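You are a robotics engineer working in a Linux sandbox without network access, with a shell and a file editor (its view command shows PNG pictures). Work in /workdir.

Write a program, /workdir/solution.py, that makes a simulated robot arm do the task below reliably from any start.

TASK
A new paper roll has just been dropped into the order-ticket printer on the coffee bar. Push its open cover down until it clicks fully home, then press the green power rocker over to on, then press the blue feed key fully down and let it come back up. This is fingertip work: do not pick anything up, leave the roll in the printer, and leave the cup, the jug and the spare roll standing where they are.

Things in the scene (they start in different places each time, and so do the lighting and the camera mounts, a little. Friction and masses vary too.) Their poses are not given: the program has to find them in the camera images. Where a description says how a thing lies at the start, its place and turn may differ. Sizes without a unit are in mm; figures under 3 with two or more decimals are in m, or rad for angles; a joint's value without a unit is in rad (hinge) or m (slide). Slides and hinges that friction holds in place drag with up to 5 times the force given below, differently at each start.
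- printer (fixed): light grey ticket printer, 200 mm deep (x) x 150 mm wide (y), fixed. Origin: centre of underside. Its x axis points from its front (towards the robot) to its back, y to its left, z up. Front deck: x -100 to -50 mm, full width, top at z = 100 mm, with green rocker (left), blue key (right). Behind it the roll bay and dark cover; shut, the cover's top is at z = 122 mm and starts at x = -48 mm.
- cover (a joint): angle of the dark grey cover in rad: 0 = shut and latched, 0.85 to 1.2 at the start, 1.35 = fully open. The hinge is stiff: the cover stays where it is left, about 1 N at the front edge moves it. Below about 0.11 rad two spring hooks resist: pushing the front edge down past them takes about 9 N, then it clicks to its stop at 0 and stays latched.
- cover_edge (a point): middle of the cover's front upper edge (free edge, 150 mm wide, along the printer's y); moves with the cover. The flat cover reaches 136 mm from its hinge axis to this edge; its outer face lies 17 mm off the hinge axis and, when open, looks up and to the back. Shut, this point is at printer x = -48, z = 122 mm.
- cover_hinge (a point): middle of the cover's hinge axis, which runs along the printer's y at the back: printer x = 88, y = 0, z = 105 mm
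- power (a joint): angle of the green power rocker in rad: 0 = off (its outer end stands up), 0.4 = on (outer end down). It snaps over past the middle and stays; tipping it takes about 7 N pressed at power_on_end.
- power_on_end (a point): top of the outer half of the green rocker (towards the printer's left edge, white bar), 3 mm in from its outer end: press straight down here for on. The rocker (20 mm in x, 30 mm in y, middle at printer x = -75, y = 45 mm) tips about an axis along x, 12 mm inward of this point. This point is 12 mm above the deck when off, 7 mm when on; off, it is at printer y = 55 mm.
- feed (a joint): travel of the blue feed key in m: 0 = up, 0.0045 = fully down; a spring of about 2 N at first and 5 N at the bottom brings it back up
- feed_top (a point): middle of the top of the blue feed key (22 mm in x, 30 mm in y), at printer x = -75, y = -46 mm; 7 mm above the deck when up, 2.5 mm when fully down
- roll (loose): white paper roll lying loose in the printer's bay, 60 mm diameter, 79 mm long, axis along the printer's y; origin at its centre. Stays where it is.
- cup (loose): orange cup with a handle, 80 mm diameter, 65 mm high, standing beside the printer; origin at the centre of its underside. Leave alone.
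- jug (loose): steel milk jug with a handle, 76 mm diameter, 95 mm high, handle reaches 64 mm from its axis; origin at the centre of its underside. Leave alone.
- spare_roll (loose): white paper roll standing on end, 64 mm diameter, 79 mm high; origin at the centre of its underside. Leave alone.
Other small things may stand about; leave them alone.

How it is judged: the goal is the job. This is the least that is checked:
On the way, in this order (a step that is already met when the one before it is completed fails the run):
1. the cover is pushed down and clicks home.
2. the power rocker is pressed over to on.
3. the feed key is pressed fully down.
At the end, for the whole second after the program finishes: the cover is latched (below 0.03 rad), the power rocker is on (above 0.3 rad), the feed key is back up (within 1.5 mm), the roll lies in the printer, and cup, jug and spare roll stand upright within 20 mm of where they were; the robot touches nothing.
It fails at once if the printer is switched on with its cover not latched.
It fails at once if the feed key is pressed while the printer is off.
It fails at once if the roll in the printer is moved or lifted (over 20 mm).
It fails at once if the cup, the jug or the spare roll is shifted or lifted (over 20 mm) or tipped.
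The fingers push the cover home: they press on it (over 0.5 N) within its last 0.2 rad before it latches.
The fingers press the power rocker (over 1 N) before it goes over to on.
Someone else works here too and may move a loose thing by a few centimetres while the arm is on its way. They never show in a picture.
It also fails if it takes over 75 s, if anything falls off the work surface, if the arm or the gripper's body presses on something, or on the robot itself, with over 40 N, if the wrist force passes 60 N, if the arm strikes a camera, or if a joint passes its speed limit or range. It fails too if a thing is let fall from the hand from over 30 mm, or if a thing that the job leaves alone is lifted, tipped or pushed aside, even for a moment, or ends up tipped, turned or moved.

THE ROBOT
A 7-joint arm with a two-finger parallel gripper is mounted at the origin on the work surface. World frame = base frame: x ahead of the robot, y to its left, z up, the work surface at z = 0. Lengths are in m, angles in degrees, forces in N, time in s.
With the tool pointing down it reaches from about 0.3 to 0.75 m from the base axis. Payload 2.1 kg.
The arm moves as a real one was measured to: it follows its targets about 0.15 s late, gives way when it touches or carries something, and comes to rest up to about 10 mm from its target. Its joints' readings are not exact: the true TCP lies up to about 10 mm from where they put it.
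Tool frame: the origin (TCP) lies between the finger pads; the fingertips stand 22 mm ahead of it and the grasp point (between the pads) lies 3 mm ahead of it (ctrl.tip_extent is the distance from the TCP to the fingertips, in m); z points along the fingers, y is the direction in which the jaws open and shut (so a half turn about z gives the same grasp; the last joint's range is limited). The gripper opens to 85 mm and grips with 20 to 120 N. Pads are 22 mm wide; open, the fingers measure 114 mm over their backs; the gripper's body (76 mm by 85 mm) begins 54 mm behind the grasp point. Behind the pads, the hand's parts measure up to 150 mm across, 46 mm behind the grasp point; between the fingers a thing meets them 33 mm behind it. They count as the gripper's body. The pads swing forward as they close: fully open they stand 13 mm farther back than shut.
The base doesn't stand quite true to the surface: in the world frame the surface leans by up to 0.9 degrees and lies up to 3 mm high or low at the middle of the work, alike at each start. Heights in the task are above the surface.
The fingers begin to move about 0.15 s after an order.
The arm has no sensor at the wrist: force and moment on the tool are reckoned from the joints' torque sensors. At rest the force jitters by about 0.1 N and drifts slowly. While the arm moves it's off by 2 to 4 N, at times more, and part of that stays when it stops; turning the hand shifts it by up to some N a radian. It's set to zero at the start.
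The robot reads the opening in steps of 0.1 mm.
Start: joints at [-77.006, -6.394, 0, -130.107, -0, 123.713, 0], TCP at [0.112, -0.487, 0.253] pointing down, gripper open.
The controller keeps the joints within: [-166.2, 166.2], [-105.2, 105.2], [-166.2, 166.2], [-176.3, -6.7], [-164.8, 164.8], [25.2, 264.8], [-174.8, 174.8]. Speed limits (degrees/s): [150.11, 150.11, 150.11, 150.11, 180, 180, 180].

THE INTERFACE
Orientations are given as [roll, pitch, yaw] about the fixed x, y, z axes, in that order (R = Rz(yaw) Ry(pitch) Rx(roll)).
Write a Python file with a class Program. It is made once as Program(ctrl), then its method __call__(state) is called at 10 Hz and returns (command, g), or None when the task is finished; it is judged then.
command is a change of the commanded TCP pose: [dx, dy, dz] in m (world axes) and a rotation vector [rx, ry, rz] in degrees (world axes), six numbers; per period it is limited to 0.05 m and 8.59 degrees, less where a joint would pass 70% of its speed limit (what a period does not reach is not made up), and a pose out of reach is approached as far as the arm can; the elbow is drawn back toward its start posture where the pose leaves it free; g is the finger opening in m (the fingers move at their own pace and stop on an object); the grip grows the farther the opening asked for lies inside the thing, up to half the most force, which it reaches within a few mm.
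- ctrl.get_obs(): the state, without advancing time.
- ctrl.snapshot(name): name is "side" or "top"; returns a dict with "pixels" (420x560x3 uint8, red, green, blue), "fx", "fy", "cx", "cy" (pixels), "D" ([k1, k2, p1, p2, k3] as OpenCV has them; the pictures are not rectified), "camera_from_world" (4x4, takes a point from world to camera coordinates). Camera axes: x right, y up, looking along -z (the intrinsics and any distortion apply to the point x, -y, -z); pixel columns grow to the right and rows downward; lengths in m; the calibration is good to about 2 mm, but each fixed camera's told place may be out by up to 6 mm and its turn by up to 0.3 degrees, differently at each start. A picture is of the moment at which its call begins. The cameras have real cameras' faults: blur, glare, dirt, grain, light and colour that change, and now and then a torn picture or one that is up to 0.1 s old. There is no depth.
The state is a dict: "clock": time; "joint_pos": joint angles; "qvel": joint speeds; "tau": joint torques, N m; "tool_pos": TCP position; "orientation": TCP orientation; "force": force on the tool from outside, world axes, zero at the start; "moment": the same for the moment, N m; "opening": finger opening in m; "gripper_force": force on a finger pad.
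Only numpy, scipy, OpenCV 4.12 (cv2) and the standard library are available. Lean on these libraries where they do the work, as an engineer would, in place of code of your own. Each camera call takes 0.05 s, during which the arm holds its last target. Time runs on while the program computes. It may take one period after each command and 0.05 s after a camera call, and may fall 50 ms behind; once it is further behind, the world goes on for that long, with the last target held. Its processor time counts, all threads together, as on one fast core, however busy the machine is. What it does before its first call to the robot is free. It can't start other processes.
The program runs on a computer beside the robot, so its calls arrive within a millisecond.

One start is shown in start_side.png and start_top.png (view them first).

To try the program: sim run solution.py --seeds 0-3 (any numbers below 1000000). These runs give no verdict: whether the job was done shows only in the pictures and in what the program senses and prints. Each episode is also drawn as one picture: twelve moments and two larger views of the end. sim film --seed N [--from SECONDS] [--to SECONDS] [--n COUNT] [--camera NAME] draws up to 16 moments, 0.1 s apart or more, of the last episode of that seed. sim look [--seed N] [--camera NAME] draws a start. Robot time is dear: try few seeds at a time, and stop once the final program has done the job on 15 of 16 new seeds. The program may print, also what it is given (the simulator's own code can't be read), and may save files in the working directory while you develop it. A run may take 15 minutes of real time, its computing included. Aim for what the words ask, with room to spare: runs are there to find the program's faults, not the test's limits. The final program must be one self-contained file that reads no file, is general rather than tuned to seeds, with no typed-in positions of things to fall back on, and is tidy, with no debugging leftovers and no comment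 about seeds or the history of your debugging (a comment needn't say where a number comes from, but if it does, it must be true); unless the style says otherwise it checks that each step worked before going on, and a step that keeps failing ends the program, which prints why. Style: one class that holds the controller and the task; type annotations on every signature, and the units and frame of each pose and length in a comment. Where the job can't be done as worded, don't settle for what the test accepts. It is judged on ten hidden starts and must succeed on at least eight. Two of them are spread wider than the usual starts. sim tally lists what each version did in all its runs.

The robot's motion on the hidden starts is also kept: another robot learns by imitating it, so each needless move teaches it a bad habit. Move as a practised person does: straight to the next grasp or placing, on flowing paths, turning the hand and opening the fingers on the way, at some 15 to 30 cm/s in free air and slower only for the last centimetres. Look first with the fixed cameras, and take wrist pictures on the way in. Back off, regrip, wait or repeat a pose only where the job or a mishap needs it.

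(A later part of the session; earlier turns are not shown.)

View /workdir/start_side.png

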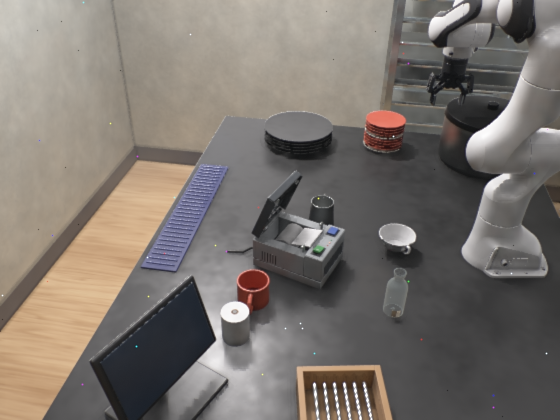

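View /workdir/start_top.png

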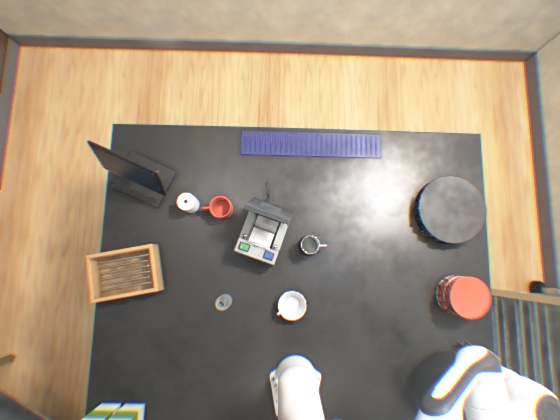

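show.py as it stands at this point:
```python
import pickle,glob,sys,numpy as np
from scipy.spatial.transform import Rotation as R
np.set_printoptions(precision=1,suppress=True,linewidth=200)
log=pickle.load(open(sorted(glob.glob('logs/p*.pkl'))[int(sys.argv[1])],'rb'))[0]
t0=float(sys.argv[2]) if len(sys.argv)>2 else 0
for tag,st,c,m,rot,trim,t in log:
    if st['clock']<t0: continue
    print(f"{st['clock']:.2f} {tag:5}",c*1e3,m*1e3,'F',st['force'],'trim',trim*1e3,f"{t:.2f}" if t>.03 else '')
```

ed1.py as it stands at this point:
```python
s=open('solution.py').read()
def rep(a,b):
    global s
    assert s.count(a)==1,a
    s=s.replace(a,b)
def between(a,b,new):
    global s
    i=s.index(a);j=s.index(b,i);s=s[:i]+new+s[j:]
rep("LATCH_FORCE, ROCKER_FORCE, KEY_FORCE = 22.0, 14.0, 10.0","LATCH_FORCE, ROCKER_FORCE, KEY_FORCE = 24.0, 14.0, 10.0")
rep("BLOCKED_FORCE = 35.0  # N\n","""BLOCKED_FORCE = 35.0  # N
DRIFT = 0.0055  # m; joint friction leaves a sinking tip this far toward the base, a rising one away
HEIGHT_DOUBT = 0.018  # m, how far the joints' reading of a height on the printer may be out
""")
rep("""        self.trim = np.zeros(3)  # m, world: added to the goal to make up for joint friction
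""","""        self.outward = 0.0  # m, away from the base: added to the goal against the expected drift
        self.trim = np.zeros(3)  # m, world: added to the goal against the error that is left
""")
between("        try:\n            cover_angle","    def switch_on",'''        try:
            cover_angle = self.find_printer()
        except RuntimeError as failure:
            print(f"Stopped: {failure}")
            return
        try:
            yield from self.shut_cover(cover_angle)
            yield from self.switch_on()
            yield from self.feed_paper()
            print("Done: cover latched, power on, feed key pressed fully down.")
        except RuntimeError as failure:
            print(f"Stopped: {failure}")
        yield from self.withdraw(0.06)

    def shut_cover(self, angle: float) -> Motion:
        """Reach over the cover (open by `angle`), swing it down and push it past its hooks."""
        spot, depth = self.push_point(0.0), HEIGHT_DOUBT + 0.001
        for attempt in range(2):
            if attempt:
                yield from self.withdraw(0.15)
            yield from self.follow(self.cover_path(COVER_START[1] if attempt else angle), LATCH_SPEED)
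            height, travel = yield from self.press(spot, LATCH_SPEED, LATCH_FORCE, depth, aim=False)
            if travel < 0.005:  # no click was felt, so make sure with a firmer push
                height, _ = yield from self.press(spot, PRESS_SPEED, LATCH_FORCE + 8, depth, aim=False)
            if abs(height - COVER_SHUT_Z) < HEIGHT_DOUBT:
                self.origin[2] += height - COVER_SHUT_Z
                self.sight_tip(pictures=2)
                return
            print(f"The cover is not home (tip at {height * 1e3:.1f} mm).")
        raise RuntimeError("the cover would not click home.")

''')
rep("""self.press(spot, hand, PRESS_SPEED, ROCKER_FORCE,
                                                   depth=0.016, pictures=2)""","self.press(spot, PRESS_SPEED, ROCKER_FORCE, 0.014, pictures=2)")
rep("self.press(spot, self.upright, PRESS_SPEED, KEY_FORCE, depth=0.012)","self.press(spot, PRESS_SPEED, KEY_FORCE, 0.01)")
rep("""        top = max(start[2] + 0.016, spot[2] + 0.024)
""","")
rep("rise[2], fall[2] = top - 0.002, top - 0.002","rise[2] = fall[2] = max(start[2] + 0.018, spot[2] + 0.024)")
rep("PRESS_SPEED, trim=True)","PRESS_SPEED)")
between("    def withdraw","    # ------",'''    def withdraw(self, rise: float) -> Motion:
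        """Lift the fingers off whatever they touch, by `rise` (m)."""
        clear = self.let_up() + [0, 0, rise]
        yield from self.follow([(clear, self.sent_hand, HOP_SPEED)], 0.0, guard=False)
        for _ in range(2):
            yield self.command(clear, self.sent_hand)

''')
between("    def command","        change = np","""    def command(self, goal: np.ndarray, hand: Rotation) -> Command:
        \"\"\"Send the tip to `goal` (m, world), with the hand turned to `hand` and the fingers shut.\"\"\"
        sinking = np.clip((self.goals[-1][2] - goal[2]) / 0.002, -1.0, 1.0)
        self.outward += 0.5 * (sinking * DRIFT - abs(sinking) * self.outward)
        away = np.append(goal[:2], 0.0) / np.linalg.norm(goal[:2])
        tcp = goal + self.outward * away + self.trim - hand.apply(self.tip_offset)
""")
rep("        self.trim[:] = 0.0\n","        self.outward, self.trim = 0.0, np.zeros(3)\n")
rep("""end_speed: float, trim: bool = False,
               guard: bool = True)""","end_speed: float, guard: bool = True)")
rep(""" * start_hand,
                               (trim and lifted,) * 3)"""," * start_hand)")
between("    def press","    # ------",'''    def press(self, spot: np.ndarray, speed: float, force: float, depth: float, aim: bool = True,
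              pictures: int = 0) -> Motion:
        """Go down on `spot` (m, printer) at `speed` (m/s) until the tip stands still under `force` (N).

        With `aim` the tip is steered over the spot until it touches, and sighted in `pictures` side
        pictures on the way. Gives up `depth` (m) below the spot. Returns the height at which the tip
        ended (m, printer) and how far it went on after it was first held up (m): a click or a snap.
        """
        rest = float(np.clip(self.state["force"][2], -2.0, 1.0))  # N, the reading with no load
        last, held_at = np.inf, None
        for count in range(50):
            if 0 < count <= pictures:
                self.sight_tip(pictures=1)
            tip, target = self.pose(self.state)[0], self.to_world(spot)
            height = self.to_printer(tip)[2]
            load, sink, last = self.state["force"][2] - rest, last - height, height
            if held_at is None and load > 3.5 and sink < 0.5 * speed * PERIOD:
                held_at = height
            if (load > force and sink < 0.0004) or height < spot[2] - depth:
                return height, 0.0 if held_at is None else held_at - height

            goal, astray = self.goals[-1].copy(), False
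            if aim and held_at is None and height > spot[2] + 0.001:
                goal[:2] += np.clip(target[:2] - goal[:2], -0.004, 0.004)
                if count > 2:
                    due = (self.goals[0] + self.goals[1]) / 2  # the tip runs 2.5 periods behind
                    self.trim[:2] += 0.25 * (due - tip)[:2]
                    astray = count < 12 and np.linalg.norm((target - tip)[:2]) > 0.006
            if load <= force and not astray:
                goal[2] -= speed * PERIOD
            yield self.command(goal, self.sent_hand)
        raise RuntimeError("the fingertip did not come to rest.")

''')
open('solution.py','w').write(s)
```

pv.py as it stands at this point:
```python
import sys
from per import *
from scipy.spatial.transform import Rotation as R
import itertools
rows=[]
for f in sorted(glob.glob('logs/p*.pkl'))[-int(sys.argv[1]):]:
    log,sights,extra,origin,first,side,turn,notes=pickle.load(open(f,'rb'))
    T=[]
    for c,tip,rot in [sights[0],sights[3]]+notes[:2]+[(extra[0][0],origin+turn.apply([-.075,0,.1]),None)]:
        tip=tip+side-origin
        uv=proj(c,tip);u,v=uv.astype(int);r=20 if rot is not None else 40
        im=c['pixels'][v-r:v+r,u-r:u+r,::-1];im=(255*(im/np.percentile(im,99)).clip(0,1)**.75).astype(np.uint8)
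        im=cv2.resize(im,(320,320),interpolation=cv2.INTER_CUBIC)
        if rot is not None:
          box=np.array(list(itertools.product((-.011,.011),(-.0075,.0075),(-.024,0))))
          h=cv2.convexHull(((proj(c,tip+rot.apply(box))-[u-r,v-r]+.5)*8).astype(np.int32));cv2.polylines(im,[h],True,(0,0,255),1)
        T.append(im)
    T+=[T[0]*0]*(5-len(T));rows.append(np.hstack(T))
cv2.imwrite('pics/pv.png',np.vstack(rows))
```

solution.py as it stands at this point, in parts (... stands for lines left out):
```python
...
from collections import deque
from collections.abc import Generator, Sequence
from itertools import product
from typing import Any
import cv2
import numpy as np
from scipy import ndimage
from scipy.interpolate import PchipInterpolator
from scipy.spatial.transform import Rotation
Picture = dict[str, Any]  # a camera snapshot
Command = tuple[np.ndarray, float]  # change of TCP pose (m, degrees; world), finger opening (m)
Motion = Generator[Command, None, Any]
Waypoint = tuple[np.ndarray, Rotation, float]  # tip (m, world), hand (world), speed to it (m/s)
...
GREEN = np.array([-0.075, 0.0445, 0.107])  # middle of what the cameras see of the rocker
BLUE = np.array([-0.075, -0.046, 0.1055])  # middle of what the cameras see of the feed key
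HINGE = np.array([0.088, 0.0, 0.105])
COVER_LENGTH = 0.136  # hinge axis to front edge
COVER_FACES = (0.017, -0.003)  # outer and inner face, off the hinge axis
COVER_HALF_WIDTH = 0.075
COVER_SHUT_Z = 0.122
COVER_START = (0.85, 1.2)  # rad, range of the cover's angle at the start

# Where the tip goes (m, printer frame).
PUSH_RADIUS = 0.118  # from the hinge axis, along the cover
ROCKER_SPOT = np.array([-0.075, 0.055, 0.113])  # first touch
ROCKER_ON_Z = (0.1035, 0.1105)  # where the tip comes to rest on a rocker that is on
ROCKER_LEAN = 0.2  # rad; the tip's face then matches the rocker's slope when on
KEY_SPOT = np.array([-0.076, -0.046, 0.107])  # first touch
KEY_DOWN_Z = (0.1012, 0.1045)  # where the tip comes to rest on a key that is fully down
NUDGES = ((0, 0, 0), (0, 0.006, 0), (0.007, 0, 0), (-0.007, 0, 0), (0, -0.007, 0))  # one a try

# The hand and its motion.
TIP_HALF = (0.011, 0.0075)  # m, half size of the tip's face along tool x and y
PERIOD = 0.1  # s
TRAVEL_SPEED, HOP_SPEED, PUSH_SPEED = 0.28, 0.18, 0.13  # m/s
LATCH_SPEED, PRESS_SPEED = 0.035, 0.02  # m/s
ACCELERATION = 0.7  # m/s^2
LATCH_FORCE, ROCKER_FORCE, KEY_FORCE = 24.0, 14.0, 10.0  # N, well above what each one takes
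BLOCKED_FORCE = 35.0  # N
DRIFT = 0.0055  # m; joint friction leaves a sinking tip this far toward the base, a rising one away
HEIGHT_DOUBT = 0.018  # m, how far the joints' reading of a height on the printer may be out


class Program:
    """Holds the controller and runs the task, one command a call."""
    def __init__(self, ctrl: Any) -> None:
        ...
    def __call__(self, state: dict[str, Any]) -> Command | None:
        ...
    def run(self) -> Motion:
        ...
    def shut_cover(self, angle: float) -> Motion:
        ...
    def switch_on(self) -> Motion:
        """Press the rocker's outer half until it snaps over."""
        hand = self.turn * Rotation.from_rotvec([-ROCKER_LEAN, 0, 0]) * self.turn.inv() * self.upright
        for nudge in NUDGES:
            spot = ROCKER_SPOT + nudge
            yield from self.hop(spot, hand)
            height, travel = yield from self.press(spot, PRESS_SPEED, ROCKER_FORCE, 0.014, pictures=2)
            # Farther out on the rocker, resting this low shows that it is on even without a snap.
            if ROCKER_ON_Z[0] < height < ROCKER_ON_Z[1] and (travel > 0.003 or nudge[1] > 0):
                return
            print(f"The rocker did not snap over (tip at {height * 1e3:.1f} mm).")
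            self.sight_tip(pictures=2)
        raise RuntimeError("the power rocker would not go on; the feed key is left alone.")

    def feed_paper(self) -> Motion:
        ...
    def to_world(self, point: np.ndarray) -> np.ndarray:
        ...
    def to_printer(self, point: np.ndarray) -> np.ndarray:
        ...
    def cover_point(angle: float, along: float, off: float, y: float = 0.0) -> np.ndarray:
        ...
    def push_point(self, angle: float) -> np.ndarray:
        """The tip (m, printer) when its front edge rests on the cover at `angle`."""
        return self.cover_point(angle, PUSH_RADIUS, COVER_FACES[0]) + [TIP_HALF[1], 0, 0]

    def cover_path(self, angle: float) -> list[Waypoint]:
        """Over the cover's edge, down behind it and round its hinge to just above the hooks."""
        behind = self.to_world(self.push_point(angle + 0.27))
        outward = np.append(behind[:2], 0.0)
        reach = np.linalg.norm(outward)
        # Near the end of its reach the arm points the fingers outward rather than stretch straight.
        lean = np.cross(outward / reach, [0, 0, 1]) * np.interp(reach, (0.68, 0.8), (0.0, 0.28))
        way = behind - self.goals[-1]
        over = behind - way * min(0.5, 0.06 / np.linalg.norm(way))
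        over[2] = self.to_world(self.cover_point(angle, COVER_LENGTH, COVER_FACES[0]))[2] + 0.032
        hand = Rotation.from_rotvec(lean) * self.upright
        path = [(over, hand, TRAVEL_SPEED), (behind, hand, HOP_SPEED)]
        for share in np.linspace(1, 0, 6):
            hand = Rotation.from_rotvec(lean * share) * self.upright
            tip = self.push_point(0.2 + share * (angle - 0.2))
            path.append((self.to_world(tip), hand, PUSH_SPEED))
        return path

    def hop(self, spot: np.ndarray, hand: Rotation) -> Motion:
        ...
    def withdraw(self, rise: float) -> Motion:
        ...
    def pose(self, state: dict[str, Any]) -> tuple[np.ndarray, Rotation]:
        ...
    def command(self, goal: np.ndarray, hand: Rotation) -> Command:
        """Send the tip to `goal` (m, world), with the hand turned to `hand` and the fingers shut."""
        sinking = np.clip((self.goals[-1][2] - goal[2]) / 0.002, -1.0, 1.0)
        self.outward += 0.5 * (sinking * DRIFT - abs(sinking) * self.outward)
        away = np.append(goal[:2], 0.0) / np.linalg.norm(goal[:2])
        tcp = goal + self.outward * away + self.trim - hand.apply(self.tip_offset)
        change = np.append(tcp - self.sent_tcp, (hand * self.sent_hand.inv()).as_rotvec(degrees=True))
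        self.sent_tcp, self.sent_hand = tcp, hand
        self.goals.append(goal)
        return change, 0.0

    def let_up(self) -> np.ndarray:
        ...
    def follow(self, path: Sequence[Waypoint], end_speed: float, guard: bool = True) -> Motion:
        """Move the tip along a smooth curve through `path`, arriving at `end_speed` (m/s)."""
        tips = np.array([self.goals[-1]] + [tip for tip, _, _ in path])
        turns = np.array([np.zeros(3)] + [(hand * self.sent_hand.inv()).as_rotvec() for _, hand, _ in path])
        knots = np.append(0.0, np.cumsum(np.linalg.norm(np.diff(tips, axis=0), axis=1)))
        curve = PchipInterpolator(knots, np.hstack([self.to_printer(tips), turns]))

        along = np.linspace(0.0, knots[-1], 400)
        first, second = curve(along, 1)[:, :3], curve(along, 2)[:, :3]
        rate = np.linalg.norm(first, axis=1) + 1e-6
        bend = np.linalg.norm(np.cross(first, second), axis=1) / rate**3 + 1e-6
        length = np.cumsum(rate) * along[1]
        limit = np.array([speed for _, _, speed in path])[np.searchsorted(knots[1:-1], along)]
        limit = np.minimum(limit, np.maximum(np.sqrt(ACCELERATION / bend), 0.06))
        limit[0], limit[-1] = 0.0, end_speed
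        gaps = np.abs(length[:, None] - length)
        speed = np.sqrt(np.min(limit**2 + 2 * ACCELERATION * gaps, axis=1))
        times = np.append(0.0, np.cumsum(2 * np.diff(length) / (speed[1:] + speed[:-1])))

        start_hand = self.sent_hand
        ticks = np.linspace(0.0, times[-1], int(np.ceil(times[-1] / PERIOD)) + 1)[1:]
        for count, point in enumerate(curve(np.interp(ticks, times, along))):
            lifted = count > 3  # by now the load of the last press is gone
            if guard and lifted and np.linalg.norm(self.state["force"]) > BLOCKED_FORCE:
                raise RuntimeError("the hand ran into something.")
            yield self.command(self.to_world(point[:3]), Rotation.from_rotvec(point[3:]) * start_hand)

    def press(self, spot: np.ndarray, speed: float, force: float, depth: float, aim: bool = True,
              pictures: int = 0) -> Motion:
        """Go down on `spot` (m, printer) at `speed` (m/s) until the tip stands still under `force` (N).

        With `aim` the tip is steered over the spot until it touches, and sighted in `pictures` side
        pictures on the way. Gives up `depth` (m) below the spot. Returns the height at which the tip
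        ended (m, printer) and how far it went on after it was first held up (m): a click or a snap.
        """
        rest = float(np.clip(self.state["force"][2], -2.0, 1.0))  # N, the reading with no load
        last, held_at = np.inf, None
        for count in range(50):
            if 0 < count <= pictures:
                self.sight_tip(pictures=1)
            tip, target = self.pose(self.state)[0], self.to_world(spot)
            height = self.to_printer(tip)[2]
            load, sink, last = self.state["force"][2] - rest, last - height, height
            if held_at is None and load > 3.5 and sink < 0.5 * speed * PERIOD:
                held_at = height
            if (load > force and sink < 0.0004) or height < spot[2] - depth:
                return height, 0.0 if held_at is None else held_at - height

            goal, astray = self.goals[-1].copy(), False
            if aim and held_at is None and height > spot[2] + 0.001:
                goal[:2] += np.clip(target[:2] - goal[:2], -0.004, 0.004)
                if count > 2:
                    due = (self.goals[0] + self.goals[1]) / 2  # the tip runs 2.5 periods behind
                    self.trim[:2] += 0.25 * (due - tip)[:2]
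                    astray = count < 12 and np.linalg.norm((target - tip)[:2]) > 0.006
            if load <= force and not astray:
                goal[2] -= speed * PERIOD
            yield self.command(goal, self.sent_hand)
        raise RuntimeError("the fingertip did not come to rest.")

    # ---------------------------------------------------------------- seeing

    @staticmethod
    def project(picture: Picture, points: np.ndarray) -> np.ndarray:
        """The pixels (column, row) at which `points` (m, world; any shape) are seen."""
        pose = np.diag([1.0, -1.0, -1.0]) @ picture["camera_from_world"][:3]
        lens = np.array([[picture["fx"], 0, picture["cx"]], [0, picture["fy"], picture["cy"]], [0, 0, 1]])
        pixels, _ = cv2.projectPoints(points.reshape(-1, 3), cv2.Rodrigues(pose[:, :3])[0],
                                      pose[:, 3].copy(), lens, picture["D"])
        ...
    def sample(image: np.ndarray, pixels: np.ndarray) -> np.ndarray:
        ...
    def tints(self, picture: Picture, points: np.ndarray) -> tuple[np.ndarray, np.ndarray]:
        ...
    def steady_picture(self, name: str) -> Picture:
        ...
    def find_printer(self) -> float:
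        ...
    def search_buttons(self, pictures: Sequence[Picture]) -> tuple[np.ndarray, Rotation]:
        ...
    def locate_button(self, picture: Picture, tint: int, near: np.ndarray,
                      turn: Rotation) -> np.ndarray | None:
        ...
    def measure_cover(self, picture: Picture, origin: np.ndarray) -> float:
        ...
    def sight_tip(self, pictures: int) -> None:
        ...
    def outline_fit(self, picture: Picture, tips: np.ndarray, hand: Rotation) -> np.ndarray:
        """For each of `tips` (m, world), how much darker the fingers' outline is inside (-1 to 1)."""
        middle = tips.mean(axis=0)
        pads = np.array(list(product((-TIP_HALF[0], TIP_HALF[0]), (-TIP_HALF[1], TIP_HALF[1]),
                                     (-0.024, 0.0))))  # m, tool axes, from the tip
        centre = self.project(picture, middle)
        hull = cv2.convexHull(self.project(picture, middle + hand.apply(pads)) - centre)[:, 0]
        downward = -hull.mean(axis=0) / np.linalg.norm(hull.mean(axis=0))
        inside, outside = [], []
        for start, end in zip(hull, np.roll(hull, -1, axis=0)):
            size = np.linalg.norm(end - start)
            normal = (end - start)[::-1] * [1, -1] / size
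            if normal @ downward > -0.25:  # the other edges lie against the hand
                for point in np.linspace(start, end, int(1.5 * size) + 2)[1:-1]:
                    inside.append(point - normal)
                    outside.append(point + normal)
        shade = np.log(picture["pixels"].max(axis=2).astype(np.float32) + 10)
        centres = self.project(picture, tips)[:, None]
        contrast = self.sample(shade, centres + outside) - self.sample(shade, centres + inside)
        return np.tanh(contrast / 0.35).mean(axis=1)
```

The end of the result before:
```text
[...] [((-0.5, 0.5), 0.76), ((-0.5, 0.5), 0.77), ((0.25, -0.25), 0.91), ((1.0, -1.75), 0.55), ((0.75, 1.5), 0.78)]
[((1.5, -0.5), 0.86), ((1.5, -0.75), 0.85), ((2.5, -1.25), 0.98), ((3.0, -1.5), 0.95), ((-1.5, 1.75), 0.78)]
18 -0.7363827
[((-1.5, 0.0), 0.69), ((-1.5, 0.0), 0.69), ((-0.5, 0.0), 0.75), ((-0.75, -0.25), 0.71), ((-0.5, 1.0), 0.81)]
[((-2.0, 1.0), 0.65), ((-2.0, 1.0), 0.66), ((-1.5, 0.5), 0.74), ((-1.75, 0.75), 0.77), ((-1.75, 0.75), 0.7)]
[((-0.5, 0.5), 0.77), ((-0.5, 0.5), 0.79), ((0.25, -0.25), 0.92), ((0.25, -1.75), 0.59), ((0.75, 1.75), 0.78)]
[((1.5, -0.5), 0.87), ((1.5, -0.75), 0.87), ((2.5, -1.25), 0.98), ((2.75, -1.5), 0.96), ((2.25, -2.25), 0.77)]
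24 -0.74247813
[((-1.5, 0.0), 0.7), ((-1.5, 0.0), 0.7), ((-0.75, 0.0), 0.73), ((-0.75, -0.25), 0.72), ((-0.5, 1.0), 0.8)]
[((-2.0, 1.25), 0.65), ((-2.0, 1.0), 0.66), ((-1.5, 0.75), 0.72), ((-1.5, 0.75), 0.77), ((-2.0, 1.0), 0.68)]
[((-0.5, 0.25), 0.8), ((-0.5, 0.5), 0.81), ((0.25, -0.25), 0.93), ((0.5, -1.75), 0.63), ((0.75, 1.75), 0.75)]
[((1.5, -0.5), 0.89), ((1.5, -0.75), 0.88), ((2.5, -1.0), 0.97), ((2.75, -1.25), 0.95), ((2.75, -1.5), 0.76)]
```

```bash
cd /workdir; cat > ed2.py <<'E'
exec(open('ed1.py').read().split('rep("LATCH_FORCE')[0])
rep("TIP_HALF = (0.011, 0.0075)  # m, half size of the tip's face along tool x and y\n",
"""PADS = (0.0105, 0.006, 0.0)  # m, tool: half size along x and y, and the end's z from the tip
FINGER_BACKS = (0.0067, 0.013, -0.006)  # m, tool: the same for the ribs behind the pads
""")
rep("[TIP_HALF[1], 0, 0]","[PADS[1], 0, 0]")
between("        pads = np.array(list(product","        centre = self","""        corners = np.array([corner for x, y, end in (PADS, FINGER_BACKS)
                            for corner in product((-x, x), (-y, y), (end, -0.024))])  # m, tool
""")
rep("hand.apply(pads)","hand.apply(corners)")
rep("24.0, 14.0, 10.0  # N, well above what each one takes\n","24.0, 22.0, 12.0  # N, well above what each one takes\nSNAP_TRAVEL = 0.0035  # m, the least that the tip goes on when the rocker snaps over\n")
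rep("0.5 * (sinking * DRIFT - abs(sinking) * self.outward)","0.5 * (sinking * DRIFT - self.outward)")
rep("self.press(spot, PRESS_SPEED, ROCKER_FORCE, 0.014, pictures=2)","""self.press(spot, PRESS_SPEED, ROCKER_FORCE, 0.014,
                                                   pictures=2, snap=SNAP_TRAVEL)""")
rep("travel > 0.003 or","travel > SNAP_TRAVEL or")
between("    def press","    # ------",'''    def press(self, spot: np.ndarray, speed: float, force: float, depth: float, aim: bool = True,
              pictures: int = 0, snap: float = np.inf) -> Motion:
        """Go down on `spot` (m, printer) at `speed` (m/s) until the tip stands still under `force` (N).

        With `aim` the tip's sideways error is trimmed away until it touches, and it is sighted in
        `pictures` side pictures on the way. Once it has gone on by `snap` (m) after being held up,
        half the force will do. Gives up `depth` (m) below the spot.
        Returns the tip's last height (m, printer) and how far it went on after being held up (m).
        """
        rest = float(np.clip(self.state["force"][2], -2.0, 1.0))  # N, the reading with no load
        last, held_at = np.inf, None
        for count in range(50):
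            if 0 < count <= pictures:
                self.sight_tip(pictures=1)
            tip, target = self.pose(self.state)[0], self.to_world(spot)
            height = self.to_printer(tip)[2]
            load, sink, last = self.state["force"][2] - rest, last - height, height
            if held_at is None and load > 3.5 and sink < 0.5 * speed * PERIOD:
                held_at = height
            travel = 0.0 if held_at is None else held_at - height
            loaded = load > (force / 2 if travel > snap else force)
            if (loaded and sink < 0.0004) or height < spot[2] - depth:
                return height, travel

            goal, astray = self.goals[-1].copy(), False
            if held_at is None and height > spot[2] + 0.001:
                goal[:2] += np.clip(target[:2] - goal[:2], -0.004, 0.004)
                if aim and count > 2:
                    due = (self.goals[0] + self.goals[1]) / 2  # the tip runs 2.5 periods behind
                    self.trim[:2] += 0.25 * (due - tip)[:2]
                    astray = count < 12 and np.linalg.norm((target - tip)[:2]) > 0.006
            if not (loaded or astray):
                goal[2] -= speed * PERIOD
            yield self.command(goal, self.sent_hand)
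        raise RuntimeError("the fingertip did not come to rest.")

''')
open('solution.py','w').write(s)
s=open('pv.py').read()
rep("box=np.array(list(itertools.product((-.011,.011),(-.0075,.0075),(-.024,0))))","box=np.array(list(itertools.product((-.0105,.0105),(-.006,.006),(-.024,0)))+list(itertools.product((-.0067,.0067),(-.013,.013),(-.024,-.006))))")
open('pv.py','w').write(s)
E
python ed2.py; cat solution.py devtail.py > dev.py; sim run dev.py --seeds 1-6 | grep -v drawn; python pv.py 6
cat > geo.py <<'E'
import numpy as np, solution as S
from scipy.spatial.transform import Rotation as R
class C: tip_extent=.022
for x,y,yaw in [(.55,0,0),(.45,-.25,40),(.45,-.25,-50),(.45,.25,50),(.7,.2,10),(.7,-.2,-50),(.55,0,55),(.42,0,0)]:
  for th,est in [(.85,.85),(1.2,1.2),(1.2,1.1)]:
    p=S.Program(C());p.origin=np.array([x,y,0.]);p.turn=R.from_euler('z',yaw,degrees=True);p.upright=R.from_euler('xyz',[180,0,yaw-90],degrees=True)
    p.state={'force':np.zeros(3)};p.sent_hand=R.from_euler('xyz',[180,0,-77],degrees=True);p.goals.extend([np.array([.112,-.487,.231])]*3);p.sent_tcp=np.array([.112,-.487,.253])
    G=[];W=[];rot=0
    for c,_ in p.follow(p.cover_path(est),.035):
        G.append(p.to_printer(p.goals[-1]));rot=max(rot,np.linalg.norm(c[3:]))
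        z=p.sent_hand.apply([0,0,1]);t=p.goals[-1];w=t-z*.285;rad=np.r_[t[:2],0];rad/=np.linalg.norm(rad);u=rad-z*(rad@z);w=w-.088*u/np.linalg.norm(u);W.append(np.linalg.norm(w-[0,0,.333]))
    G=np.array(G);k=G[:,0].argmax() if yaw else len(G)-10
    k=np.argmax((abs(G[:,1])<.001)&(G[:,0]>G[:,0].max()-.004))
    D=np.vstack([np.linspace(a,b,10) for a,b in zip(G[:k],G[1:k+1])])
    L=R.from_euler('y',-th).apply(D-S.HINGE);d=np.linalg.norm(np.maximum(0,np.maximum([-.136,-.075,-.003]-L,L-[0,.075,.017])),axis=1)
    print((x,y,yaw),th,est,'n',len(G),'clear',round(d.min()*1e3),'wrist',round(max(W),3),'rot',round(rot,1))
E
python geo.py
```

View /workdir/pics/pv.png

```text
seed 1: ran (13.9 s)
  peaks (forces smoothed over 0.04 s; joint_speed as a share of its limit): {'wrist_N': 31.08, 'joint_speed': 0.35}
  printed:
    printer [0.544 0.05  0.   ] 35.2 cover 1.11
    t 6.1 press h 127.3 travel 11.4 F [-3.9  3.7 28. ] xyerr [ 6.4 -4.9]
      origin shift [ 5.  -3.   5.3]
      origin shift [ 5.  -2.   5.3]
      origin shift [ 5.  -1.   5.3]
    t 9.0 press h 106.3 travel 6.0 F [-8.5  5.5 19.7] xyerr [-0.4  2.1]
    t 11.7 press h 103.4 travel 0.1 F [-0.6 -0.  13.1] xyerr [-0.9 -1.7]
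    Done: cover latched, power on, feed key pressed fully down.
seed 2: ran (13.5 s)
  peaks (forces smoothed over 0.04 s; joint_speed as a share of its limit): {'wrist_N': 26.51, 'joint_speed': 0.33}
  printed:
    printer [0.541 0.046 0.   ] -9.5 cover 0.99
    t 5.8 press h 127.2 travel 11.1 F [-2.8  0.7 25.5] xyerr [10.1  0.8]
      origin shift [ 0.  -1.   5.2]
      origin shift [ 1.  -1.   5.2]
      origin shift [0.  1.  5.2]
    t 8.7 press h 105.5 travel 6.2 F [-5.9 -0.  16. ] xyerr [-0.9  2.8]
    t 11.2 press h 102.8 travel 1.9 F [-3.1 -3.6 12.8] xyerr [ 0.9 -1.5]
    Done: cover latched, power on, feed key pressed fully down.
seed 3: ran (12.8 s)
  peaks (forces smoothed over 0.04 s; joint_speed as a share of its limit): {'wrist_N': 32.11, 'joint_speed': 0.37}
  printed:
    printer [ 0.523 -0.18   0.   ] 0.4 cover 0.85
    t 5.1 press h 128.7 travel 10.7 F [-5.2  2.7 27.7] xyerr [ 5.4 -3.3]
      origin shift [1.  5.  6.7]
      origin shift [1.  8.  6.7]
      origin shift [1.  9.  6.7]
    t 7.9 press h 106.0 travel 6.1 F [-5.7  3.7 13.6] xyerr [0.1 2.3]
    t 10.6 press h 103.0 travel 2.9 F [-4.4 -0.  12.4] xyerr [-1.4 -1. ]
    Done: cover latched, power on, feed key pressed fully down.
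seed 4: ran (13.5 s)
  peaks (forces smoothed over 0.04 s; joint_speed as a share of its limit): {'wrist_N': 29.46, 'joint_speed': 0.28}
  printed:
    printer [0.613 0.005 0.   ] -19.4 cover 1.11
    t 6.0 press h 127.8 travel 11.5 F [-2.7  3.4 27.5] xyerr [ 7.2 -0. ]
      origin shift [ 5.  -7.   5.8]
      origin shift [ 6.  -5.   5.8]
      origin shift [ 5.  -1.   5.8]
    t 8.7 press h 106.3 travel 6.1 F [-2.8  5.1 13. ] xyerr [-1.5  1.8]
    t 11.2 press h 102.9 travel 2.0 F [-2.3  1.9 12.8] xyerr [ 1.  -2.2]
    Done: cover latched, power on, feed key pressed fully down.
seed 5: ran (13.3 s)
  peaks (forces smoothed over 0.04 s; joint_speed as a share of its limit): {'wrist_N': 29.58, 'joint_speed': 0.28}
  printed:
    printer [0.574 0.021 0.   ] -24.2 cover 1.05
    t 5.9 press h 127.5 travel 11.7 F [ 0.4 -2.6 26.5] xyerr [8.8 1.5]
      origin shift [1.  1.  5.5]
      origin shift [2.  1.  5.5]
      origin shift [2.  1.  5.5]
    t 8.5 press h 106.7 travel 5.6 F [-1.1  1.6 11.9] xyerr [-1.2  1.3]
    t 11.1 press h 102.8 travel 0.1 F [-0.7 -1.3 14.4] xyerr [ 1.1 -1.6]
    Done: cover latched, power on, feed key pressed fully down.
seed 6: ran (13.3 s)
  peaks (forces smoothed over 0.04 s; joint_speed as a share of its limit): {'wrist_N': 27.38, 'joint_speed': 0.33}
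  printed:
    printer [ 0.601 -0.087  0.   ] -13.4 cover 1.09
    t 5.7 press h 128.5 travel 10.4 F [-4.7 -0.1 25.5] xyerr [ 5.3 -1.8]
      origin shift [-1.   2.   6.5]
      origin shift [0.  5.  6.5]
      origin shift [2.  3.  6.5]
    t 8.5 press h 106.4 travel 6.1 F [-6.3  3.1 14.8] xyerr [-1.6  1.6]
    t 11.1 press h 102.9 travel 3.0 F [-5.3 -1.8 13. ] xyerr [ 0.5 -1.9]
    Done: cover latched, power on, feed key pressed fully down.
6 run
(0.55, 0, 0) 0.85 0.85 n 40 clear 32 wrist 0.548 rot 0.9
(0.55, 0, 0) 1.2 1.2 n 45 clear 28 wrist 0.588 rot 0.8
(0.55, 0, 0) 1.2 1.1 n 43 clear 18 wrist 0.577 rot 0.9
(0.45, -0.25, 40) 0.85 0.85 n 32 clear 28 wrist 0.482 rot 2.7
(0.45, -0.25, 40) 1.2 1.2 n 37 clear 22 wrist 0.502 rot 2.4
(0.45, -0.25, 40) 1.2 1.1 n 36 clear 14 wrist 0.497 rot 2.5
(0.45, -0.25, -50) 0.85 0.85 n 30 clear 37 wrist 0.511 rot 7.2
(0.45, -0.25, -50) 1.2 1.2 n 34 clear 33 wrist 0.549 rot 6.7
(0.45, -0.25, -50) 1.2 1.1 n 33 clear 26 wrist 0.539 rot 6.8
(0.45, 0.25, 50) 0.85 0.85 n 46 clear 29 wrist 0.511 rot 2.1
(0.45, 0.25, 50) 1.2 1.2 n 51 clear 23 wrist 0.549 rot 1.9
(0.45, 0.25, 50) 1.2 1.1 n 49 clear 14 wrist 0.539 rot 2.0
(0.7, 0.2, 10) 0.85 0.85 n 49 clear 31 wrist 0.646 rot 2.7
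(0.7, 0.2, 10) 1.2 1.2 n 54 clear 26 wrist 0.678 rot 2.2
(0.7, 0.2, 10) 1.2 1.1 n 52 clear 17 wrist 0.666 rot 2.4
(0.7, -0.2, -50) 0.85 0.85 n 39 clear 37 wrist 0.644 rot 4.6
(0.7, -0.2, -50) 1.2 1.2 n 43 clear 33 wrist 0.663 rot 4.4
(0.7, -0.2, -50) 1.2 1.1 n 42 clear 26 wrist 0.654 rot 4.4
(0.55, 0, 55) 0.85 0.85 n 40 clear 28 wrist 0.526 rot 2.9
(0.55, 0, 55) 1.2 1.2 n 46 clear 23 wrist 0.553 rot 2.5
(0.55, 0, 55) 1.2 1.1 n 44 clear 14 wrist 0.546 rot 2.6
(0.42, 0, 0) 0.85 0.85 n 37 clear 32 wrist 0.449 rot 1.0
(0.42, 0, 0) 1.2 1.2 n 41 clear 30 wrist 0.466 rot 0.9
(0.42, 0, 0) 1.2 1.1 n 40 clear 20 wrist 0.455 rot 1.0
```

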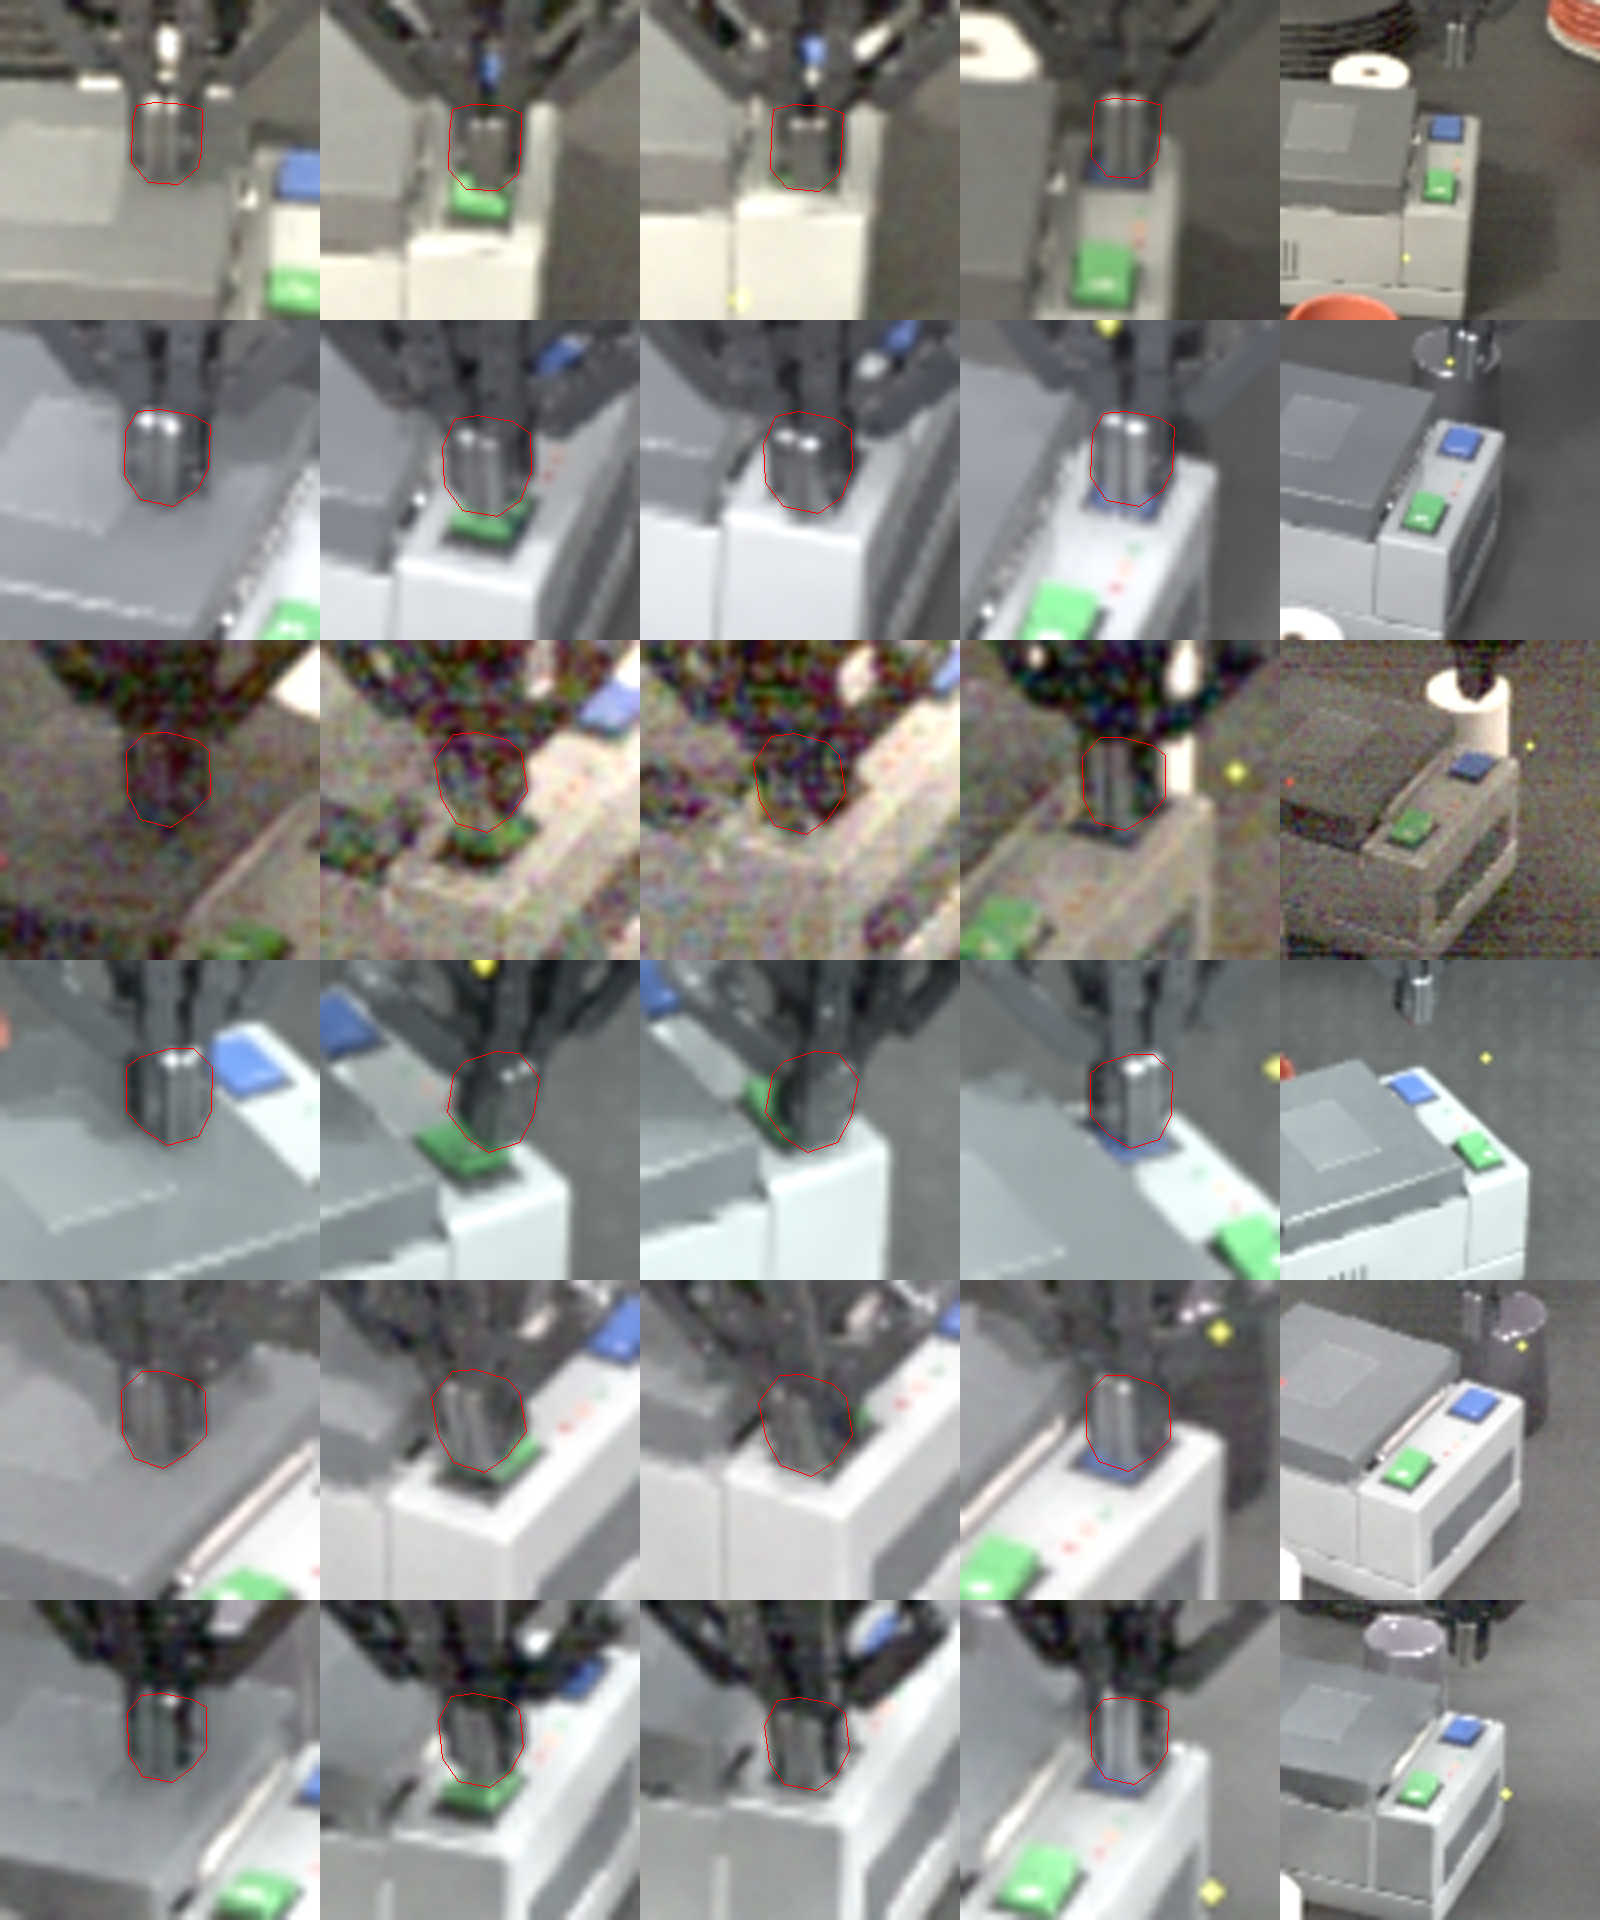

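```bash
cd /workdir; cat > ed3.py <<'E'
exec(open('ed1.py').read().split('rep("LATCH_FORCE')[0])
rep("[-0.075, 0.055, 0.113]","[-0.075, 0.0525, 0.113]")
rep("angle + 0.27","angle + 0.32")
rep("[2] + 0.032","[2] + 0.038")
rep("ACCELERATION = 0.7  # m/s^2\n","ACCELERATION = 0.7  # m/s^2\nTURN_SPEED = 1.0  # rad/s\n")
rep("        limit[0], limit[-1]","        limit = np.minimum(limit, TURN_SPEED * rate / spin)\n        limit[0], limit[-1]")
rep("        length = np.cumsum(rate)","        spin = np.linalg.norm(curve(along, 1)[:, 3:], axis=1) + 1e-6\n        length = np.cumsum(rate)")
open('solution.py','w').write(s)
E
python ed3.py; python geo.py | awk 'NR%3==2'
cat solution.py devtail.py > fa.py; cat >> fa.py <<'E'
_Q=Program
class Program(_Q):
    def find_printer(s):
        a=super().find_printer()
        s.side_origin=None
        d=s.turn.apply([0,-.02,0]); s.origin+=d; s.first_origin+=d
        return a
E
sim run fa.py --seeds 5 | grep -v drawn
cat solution.py devtail.py | sed 's/(0.68, 0.8), (0.0, 0.28)/(0.6, 0.72), (0.0, 0.28)/' > fb.py; cat >> fb.py <<'E'
_Q=Program
class Program(_Q):
    def find_printer(s):
        a=super().find_printer()
        d=s.turn.apply([.012,.012,0]); s.origin+=d; s.first_origin+=d
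        return a
E
sim run fb.py --seeds 4 | grep -v drawn; python show.py -1 2 | head -45; sim film --seed 4 --from 2.6 --to 6.2 --n 12 --camera side
```

```text
(0.55, 0, 0) 1.2 1.2 n 46 clear 35 wrist 0.593 rot 0.8
(0.45, -0.25, 40) 1.2 1.2 n 38 clear 29 wrist 0.505 rot 2.3
(0.45, -0.25, -50) 1.2 1.2 n 35 clear 42 wrist 0.555 rot 5.7
(0.45, 0.25, 50) 1.2 1.2 n 52 clear 30 wrist 0.554 rot 1.8
(0.7, 0.2, 10) 1.2 1.2 n 55 clear 33 wrist 0.683 rot 2.1
(0.7, -0.2, -50) 1.2 1.2 n 44 clear 41 wrist 0.668 rot 4.2
(0.55, 0, 55) 1.2 1.2 n 47 clear 29 wrist 0.556 rot 2.5
(0.42, 0, 0) 1.2 1.2 n 42 clear 37 wrist 0.471 rot 0.9
seed 5: ran (16.45 s)
  peaks (forces smoothed over 0.04 s; joint_speed as a share of its limit): {'wrist_N': 29.0, 'joint_speed': 0.28}
  printed:
    printer [0.574 0.021 0.   ] -24.2 cover 1.05
    t 5.9 press h 127.5 travel 11.7 F [ 0.3 -2.3 26.8] xyerr [8.8 1.4]
      origin shift [0.  0.  5.5]
      origin shift [0.  0.  5.5]
      origin shift [0.  0.  5.5]
    t 8.9 press h 108.7 travel 0.6 F [-3.5  0.9 22. ] xyerr [-0.8 -1.1]
    The rocker did not snap over (tip at 108.7 mm).
      origin shift [0.  0.  5.5]
      origin shift [0.  0.  5.5]
      origin shift [0.  0.  5.5]
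    t 11.7 press h 110.0 travel 0.8 F [-1.8  0.8 24.3] xyerr [-0.4 -1.1]
    t 14.2 press h 102.6 travel 0.1 F [-0.5 -2.4 13. ] xyerr [ 1.  -1.2]
    Done: cover latched, power on, feed key pressed fully down.
1 run
seed 4: ran (13.65 s, 0.05 s of it while the program computed)
  peaks (forces smoothed over 0.04 s; joint_speed as a share of its limit): {'wrist_N': 28.65, 'joint_speed': 0.28}
  printed:
    printer [0.613 0.005 0.   ] -19.4 cover 1.11
    t 6.2 press h 127.9 travel 11.2 F [-0.4  2.2 27.3] xyerr [8.2 0.1]
      origin shift [-10.  -14.    5.9]
      origin shift [-10.  -12.    5.9]
      origin shift [-10.  -11.    5.9]
    t 8.8 press h 107.2 travel 5.9 F [-3.4  3.1 11.7] xyerr [-0.3  2.1]
    t 11.4 press h 102.9 travel 2.9 F [-2.7  1.5 13.1] xyerr [ 1.  -2.2]
    Done: cover latched, power on, feed key pressed fully down.
1 run
2.05 go    [ -82.7 -273.8  269.3] [-129.1 -328.   264.4] F [-0.2  1.  -1. ] trim [0. 0. 0.] 
2.15 go    [ -67.7 -250.7  270.1] [-116.4 -305.3  267.3] F [-0.2  2.8 -0.1] trim [0. 0. 0.] 
2.25 go    [ -52.7 -227.5  270.8] [-102.8 -282.5  269.9] F [ 0.6  3.1 -0.9] trim [0. 0. 0.] 
2.35 go    [ -37.8 -204.3  271.3] [ -88.1 -259.   271.4] F [ 1.6  1.7 -0.8] trim [0. 0. 0.] 
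2.45 go    [ -22.8 -181.2  271.7] [ -72.9 -234.8  272.1] F [0.7 0.5 0.4] trim [0. 0. 0.] 
2.55 go    [  -7.8 -158.   272. ] [ -58.  -211.6  272.5] F [-0.1  0.1 -0.3] trim [0. 0. 0.] 
2.65 go    [   7.2 -134.8  272.2] [ -43.2 -189.   272.9] F [0.2 1.6 0.6] trim [0. 0. 0.] 
2.75 go    [  22.1 -111.6  272.3] [ -28.6 -166.4  273.4] F [ 1.   1.4 -0.8] trim [0. 0. 0.] 
2.85 go    [ 37.1 -88.5 272.4] [ -14.2 -143.7  273.9] F [ 0.4  1.8 -1.1] trim [0. 0. 0.] 
2.95 go    [ 50.4 -67.9 272.4] [   0.2 -121.2  274.4] F [ 0.3  0.7 -0.3] trim [0. 0. 0.] 
3.05 go    [ 60.  -53.1 272.4] [ 15.  -98.7 274.9] F [ 1.   1.5 -1.8] trim [0. 0. 0.] 
3.15 go    [ 67.  -42.2 270.2] [ 30.2 -76.6 275.1] F [ 0.3  3.2 -0.4] trim [0. 0. 0.] 
3.25 go    [ 75.1 -29.7 261.7] [ 44.  -57.1 274.3] F [ 0.5  2.7 -1.6] trim [0. 0. 0.] 
3.35 go    [ 82.5 -18.2 250.4] [ 56.2 -43.6 272.4] F [1.9 3.1 0.6] trim [0. 0. 0.] 
3.45 go    [ 89.2  -7.9 237.9] [ 66.5 -33.3 267.4] F [1.4 1.2 0.8] trim [0. 0. 0.] 
3.55 go    [ 93.4  -1.4 227.9] [ 74.1 -22.6 257.4] F [ 0.7  1.8 -0.1] trim [0. 0. 0.] 
3.65 go    [ 92.3   0.  222.9] [ 79.8 -11.6 243.9] F [ 1.9  3.7 -0.6] trim [0. 0. 0.] 
3.75 go    [ 82.6   0.  221.5] [ 84.4  -2.8 230.3] F [ 0.   3.6 -0.5] trim [0. 0. 0.] 
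3.85 go    [ 70.    0.  220.3] [ 87.2   1.6 220.1] F [ 1.8  3.1 -0.5] trim [0. 0. 0.] 
3.95 go    [ 56.9   0.  218.3] [ 86.3   2.  215.5] F [ 0.7  2.  -0. ] trim [0. 0. 0.] 
4.05 go    [ 45.    0.  213.8] [ 82.3   3.2 213.8] F [ 2.6  2.2 -0.3] trim [0. 0. 0.] 
4.15 go    [ 33.7   0.  207.9] [ 72.9   4.5 211.7] F [0.8 1.2 0.4] trim [0. 0. 0.] 
4.25 go    [ 23.    0.  200.8] [ 60.6   4.6 209.4] F [ 6.7  0.7 -1.8] trim [0. 0. 0.] 
4.35 go    [ 13.2   0.  192.6] [ 52.2   4.2 207.4] F [5.9 0.1 0.1] trim [0. 0. 0.] 
4.45 go    [  4.2  -0.  183.4] [ 44.7   4.2 203.2] F [3.3 1.6 3.7] trim [0. 0. 0.] 
4.55 go    [ -3.7  -0.  173.4] [ 35.3   4.1 196.9] F [3.2 1.7 4.4] trim [0. 0. 0.] 
4.65 go    [-10.4  -0.  162.5] [ 25.    4.  188.6] F [5.7 1.5 2.9] trim [0. 0. 0.] 
4.75 go    [-15.8  -0.  151.5] [ 15.6   3.5 180. ] F [5.3 1.4 3.6] trim [0. 0. 0.] 
4.85 go    [-18.3  -0.  145.1] [  6.8   2.8 170.9] F [4.8 1.6 2.9] trim [0. 0. 0.] 
4.95 press [-22.7   0.5 141.6] [ -0.4   2.1 160.8] F [4.  1.8 2.8] trim [0. 0. 0.] 
5.05 press [-24.    0.  138.1] [ -5.5   1.8 151. ] F [4.7 2.6 2.8] trim [0. 0. 0.] 
5.15 press [-24.    0.  134.6] [ -8.    1.8 144.7] F [3.9 2.5 1.6] trim [0. 0. 0.] 
5.25 press [-24.    0.  131.1] [ -9.5   1.6 141.9] F [4.5 1.3 3.8] trim [0. 0. 0.] 
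5.35 press [-24.    0.  127.6] [-11.1   1.3 140.1] F [4.6 1.3 3.4] trim [0. 0. 0.] 
5.45 press [-24.    0.  124.1] [-11.6   1.2 139.1] F [6.1 2.8 8.3] trim [0. 0. 0.] 
5.55 press [-24.    0.  120.6] [-11.8   1.1 138.7] F [6.4 2.8 8.3] trim [0. 0. 0.] 
5.65 press [-24.    0.  117.1] [-12.3   1.1 137.2] F [7.1 2.5 6.5] trim [0. 0. 0.] 
5.75 press [-24.    0.  113.6] [-13.5   0.9 133.1] F [3.7 3.5 4.3] trim [0. 0. 0.] 
5.85 press [-24.    0.  110.1] [-15.4   0.3 128.6] F [-0.2  1.2  6.6] trim [0. 0. 0.] 
5.95 press [-24.    0.  106.6] [-15.7   0.2 128.3] F [ 0.9  2.2 16.9] trim [0. 0. 0.] 
6.05 press [-24.    0.  103.1] [-15.7   0.2 128.1] F [ 0.3  2.5 21. ] trim [0. 0. 0.] 
6.15 press [-24.    0.   99.6] [-15.8   0.2 128. ] F [-0.   2.1 23.6] trim [0. 0. 0.] 
6.25 move  [-11.7  17.  124.8] [-11.   16.7 122. ] F [-0.4  2.2 27.3] trim [0. 0. 0.] 0.04
6.45 move  [-14.   18.3 133.1] [-10.9  16.7 122.2] F [-0.4  2.  22.3] trim [0. 0. 0.] 
6.55 move  [-17.5  20.3 139.6] [-10.5  16.8 123.2] F [1.2 1.9 1.8] trim [0. 0. 0.] 
picture: /workdir/pics/part_0_4.png
```

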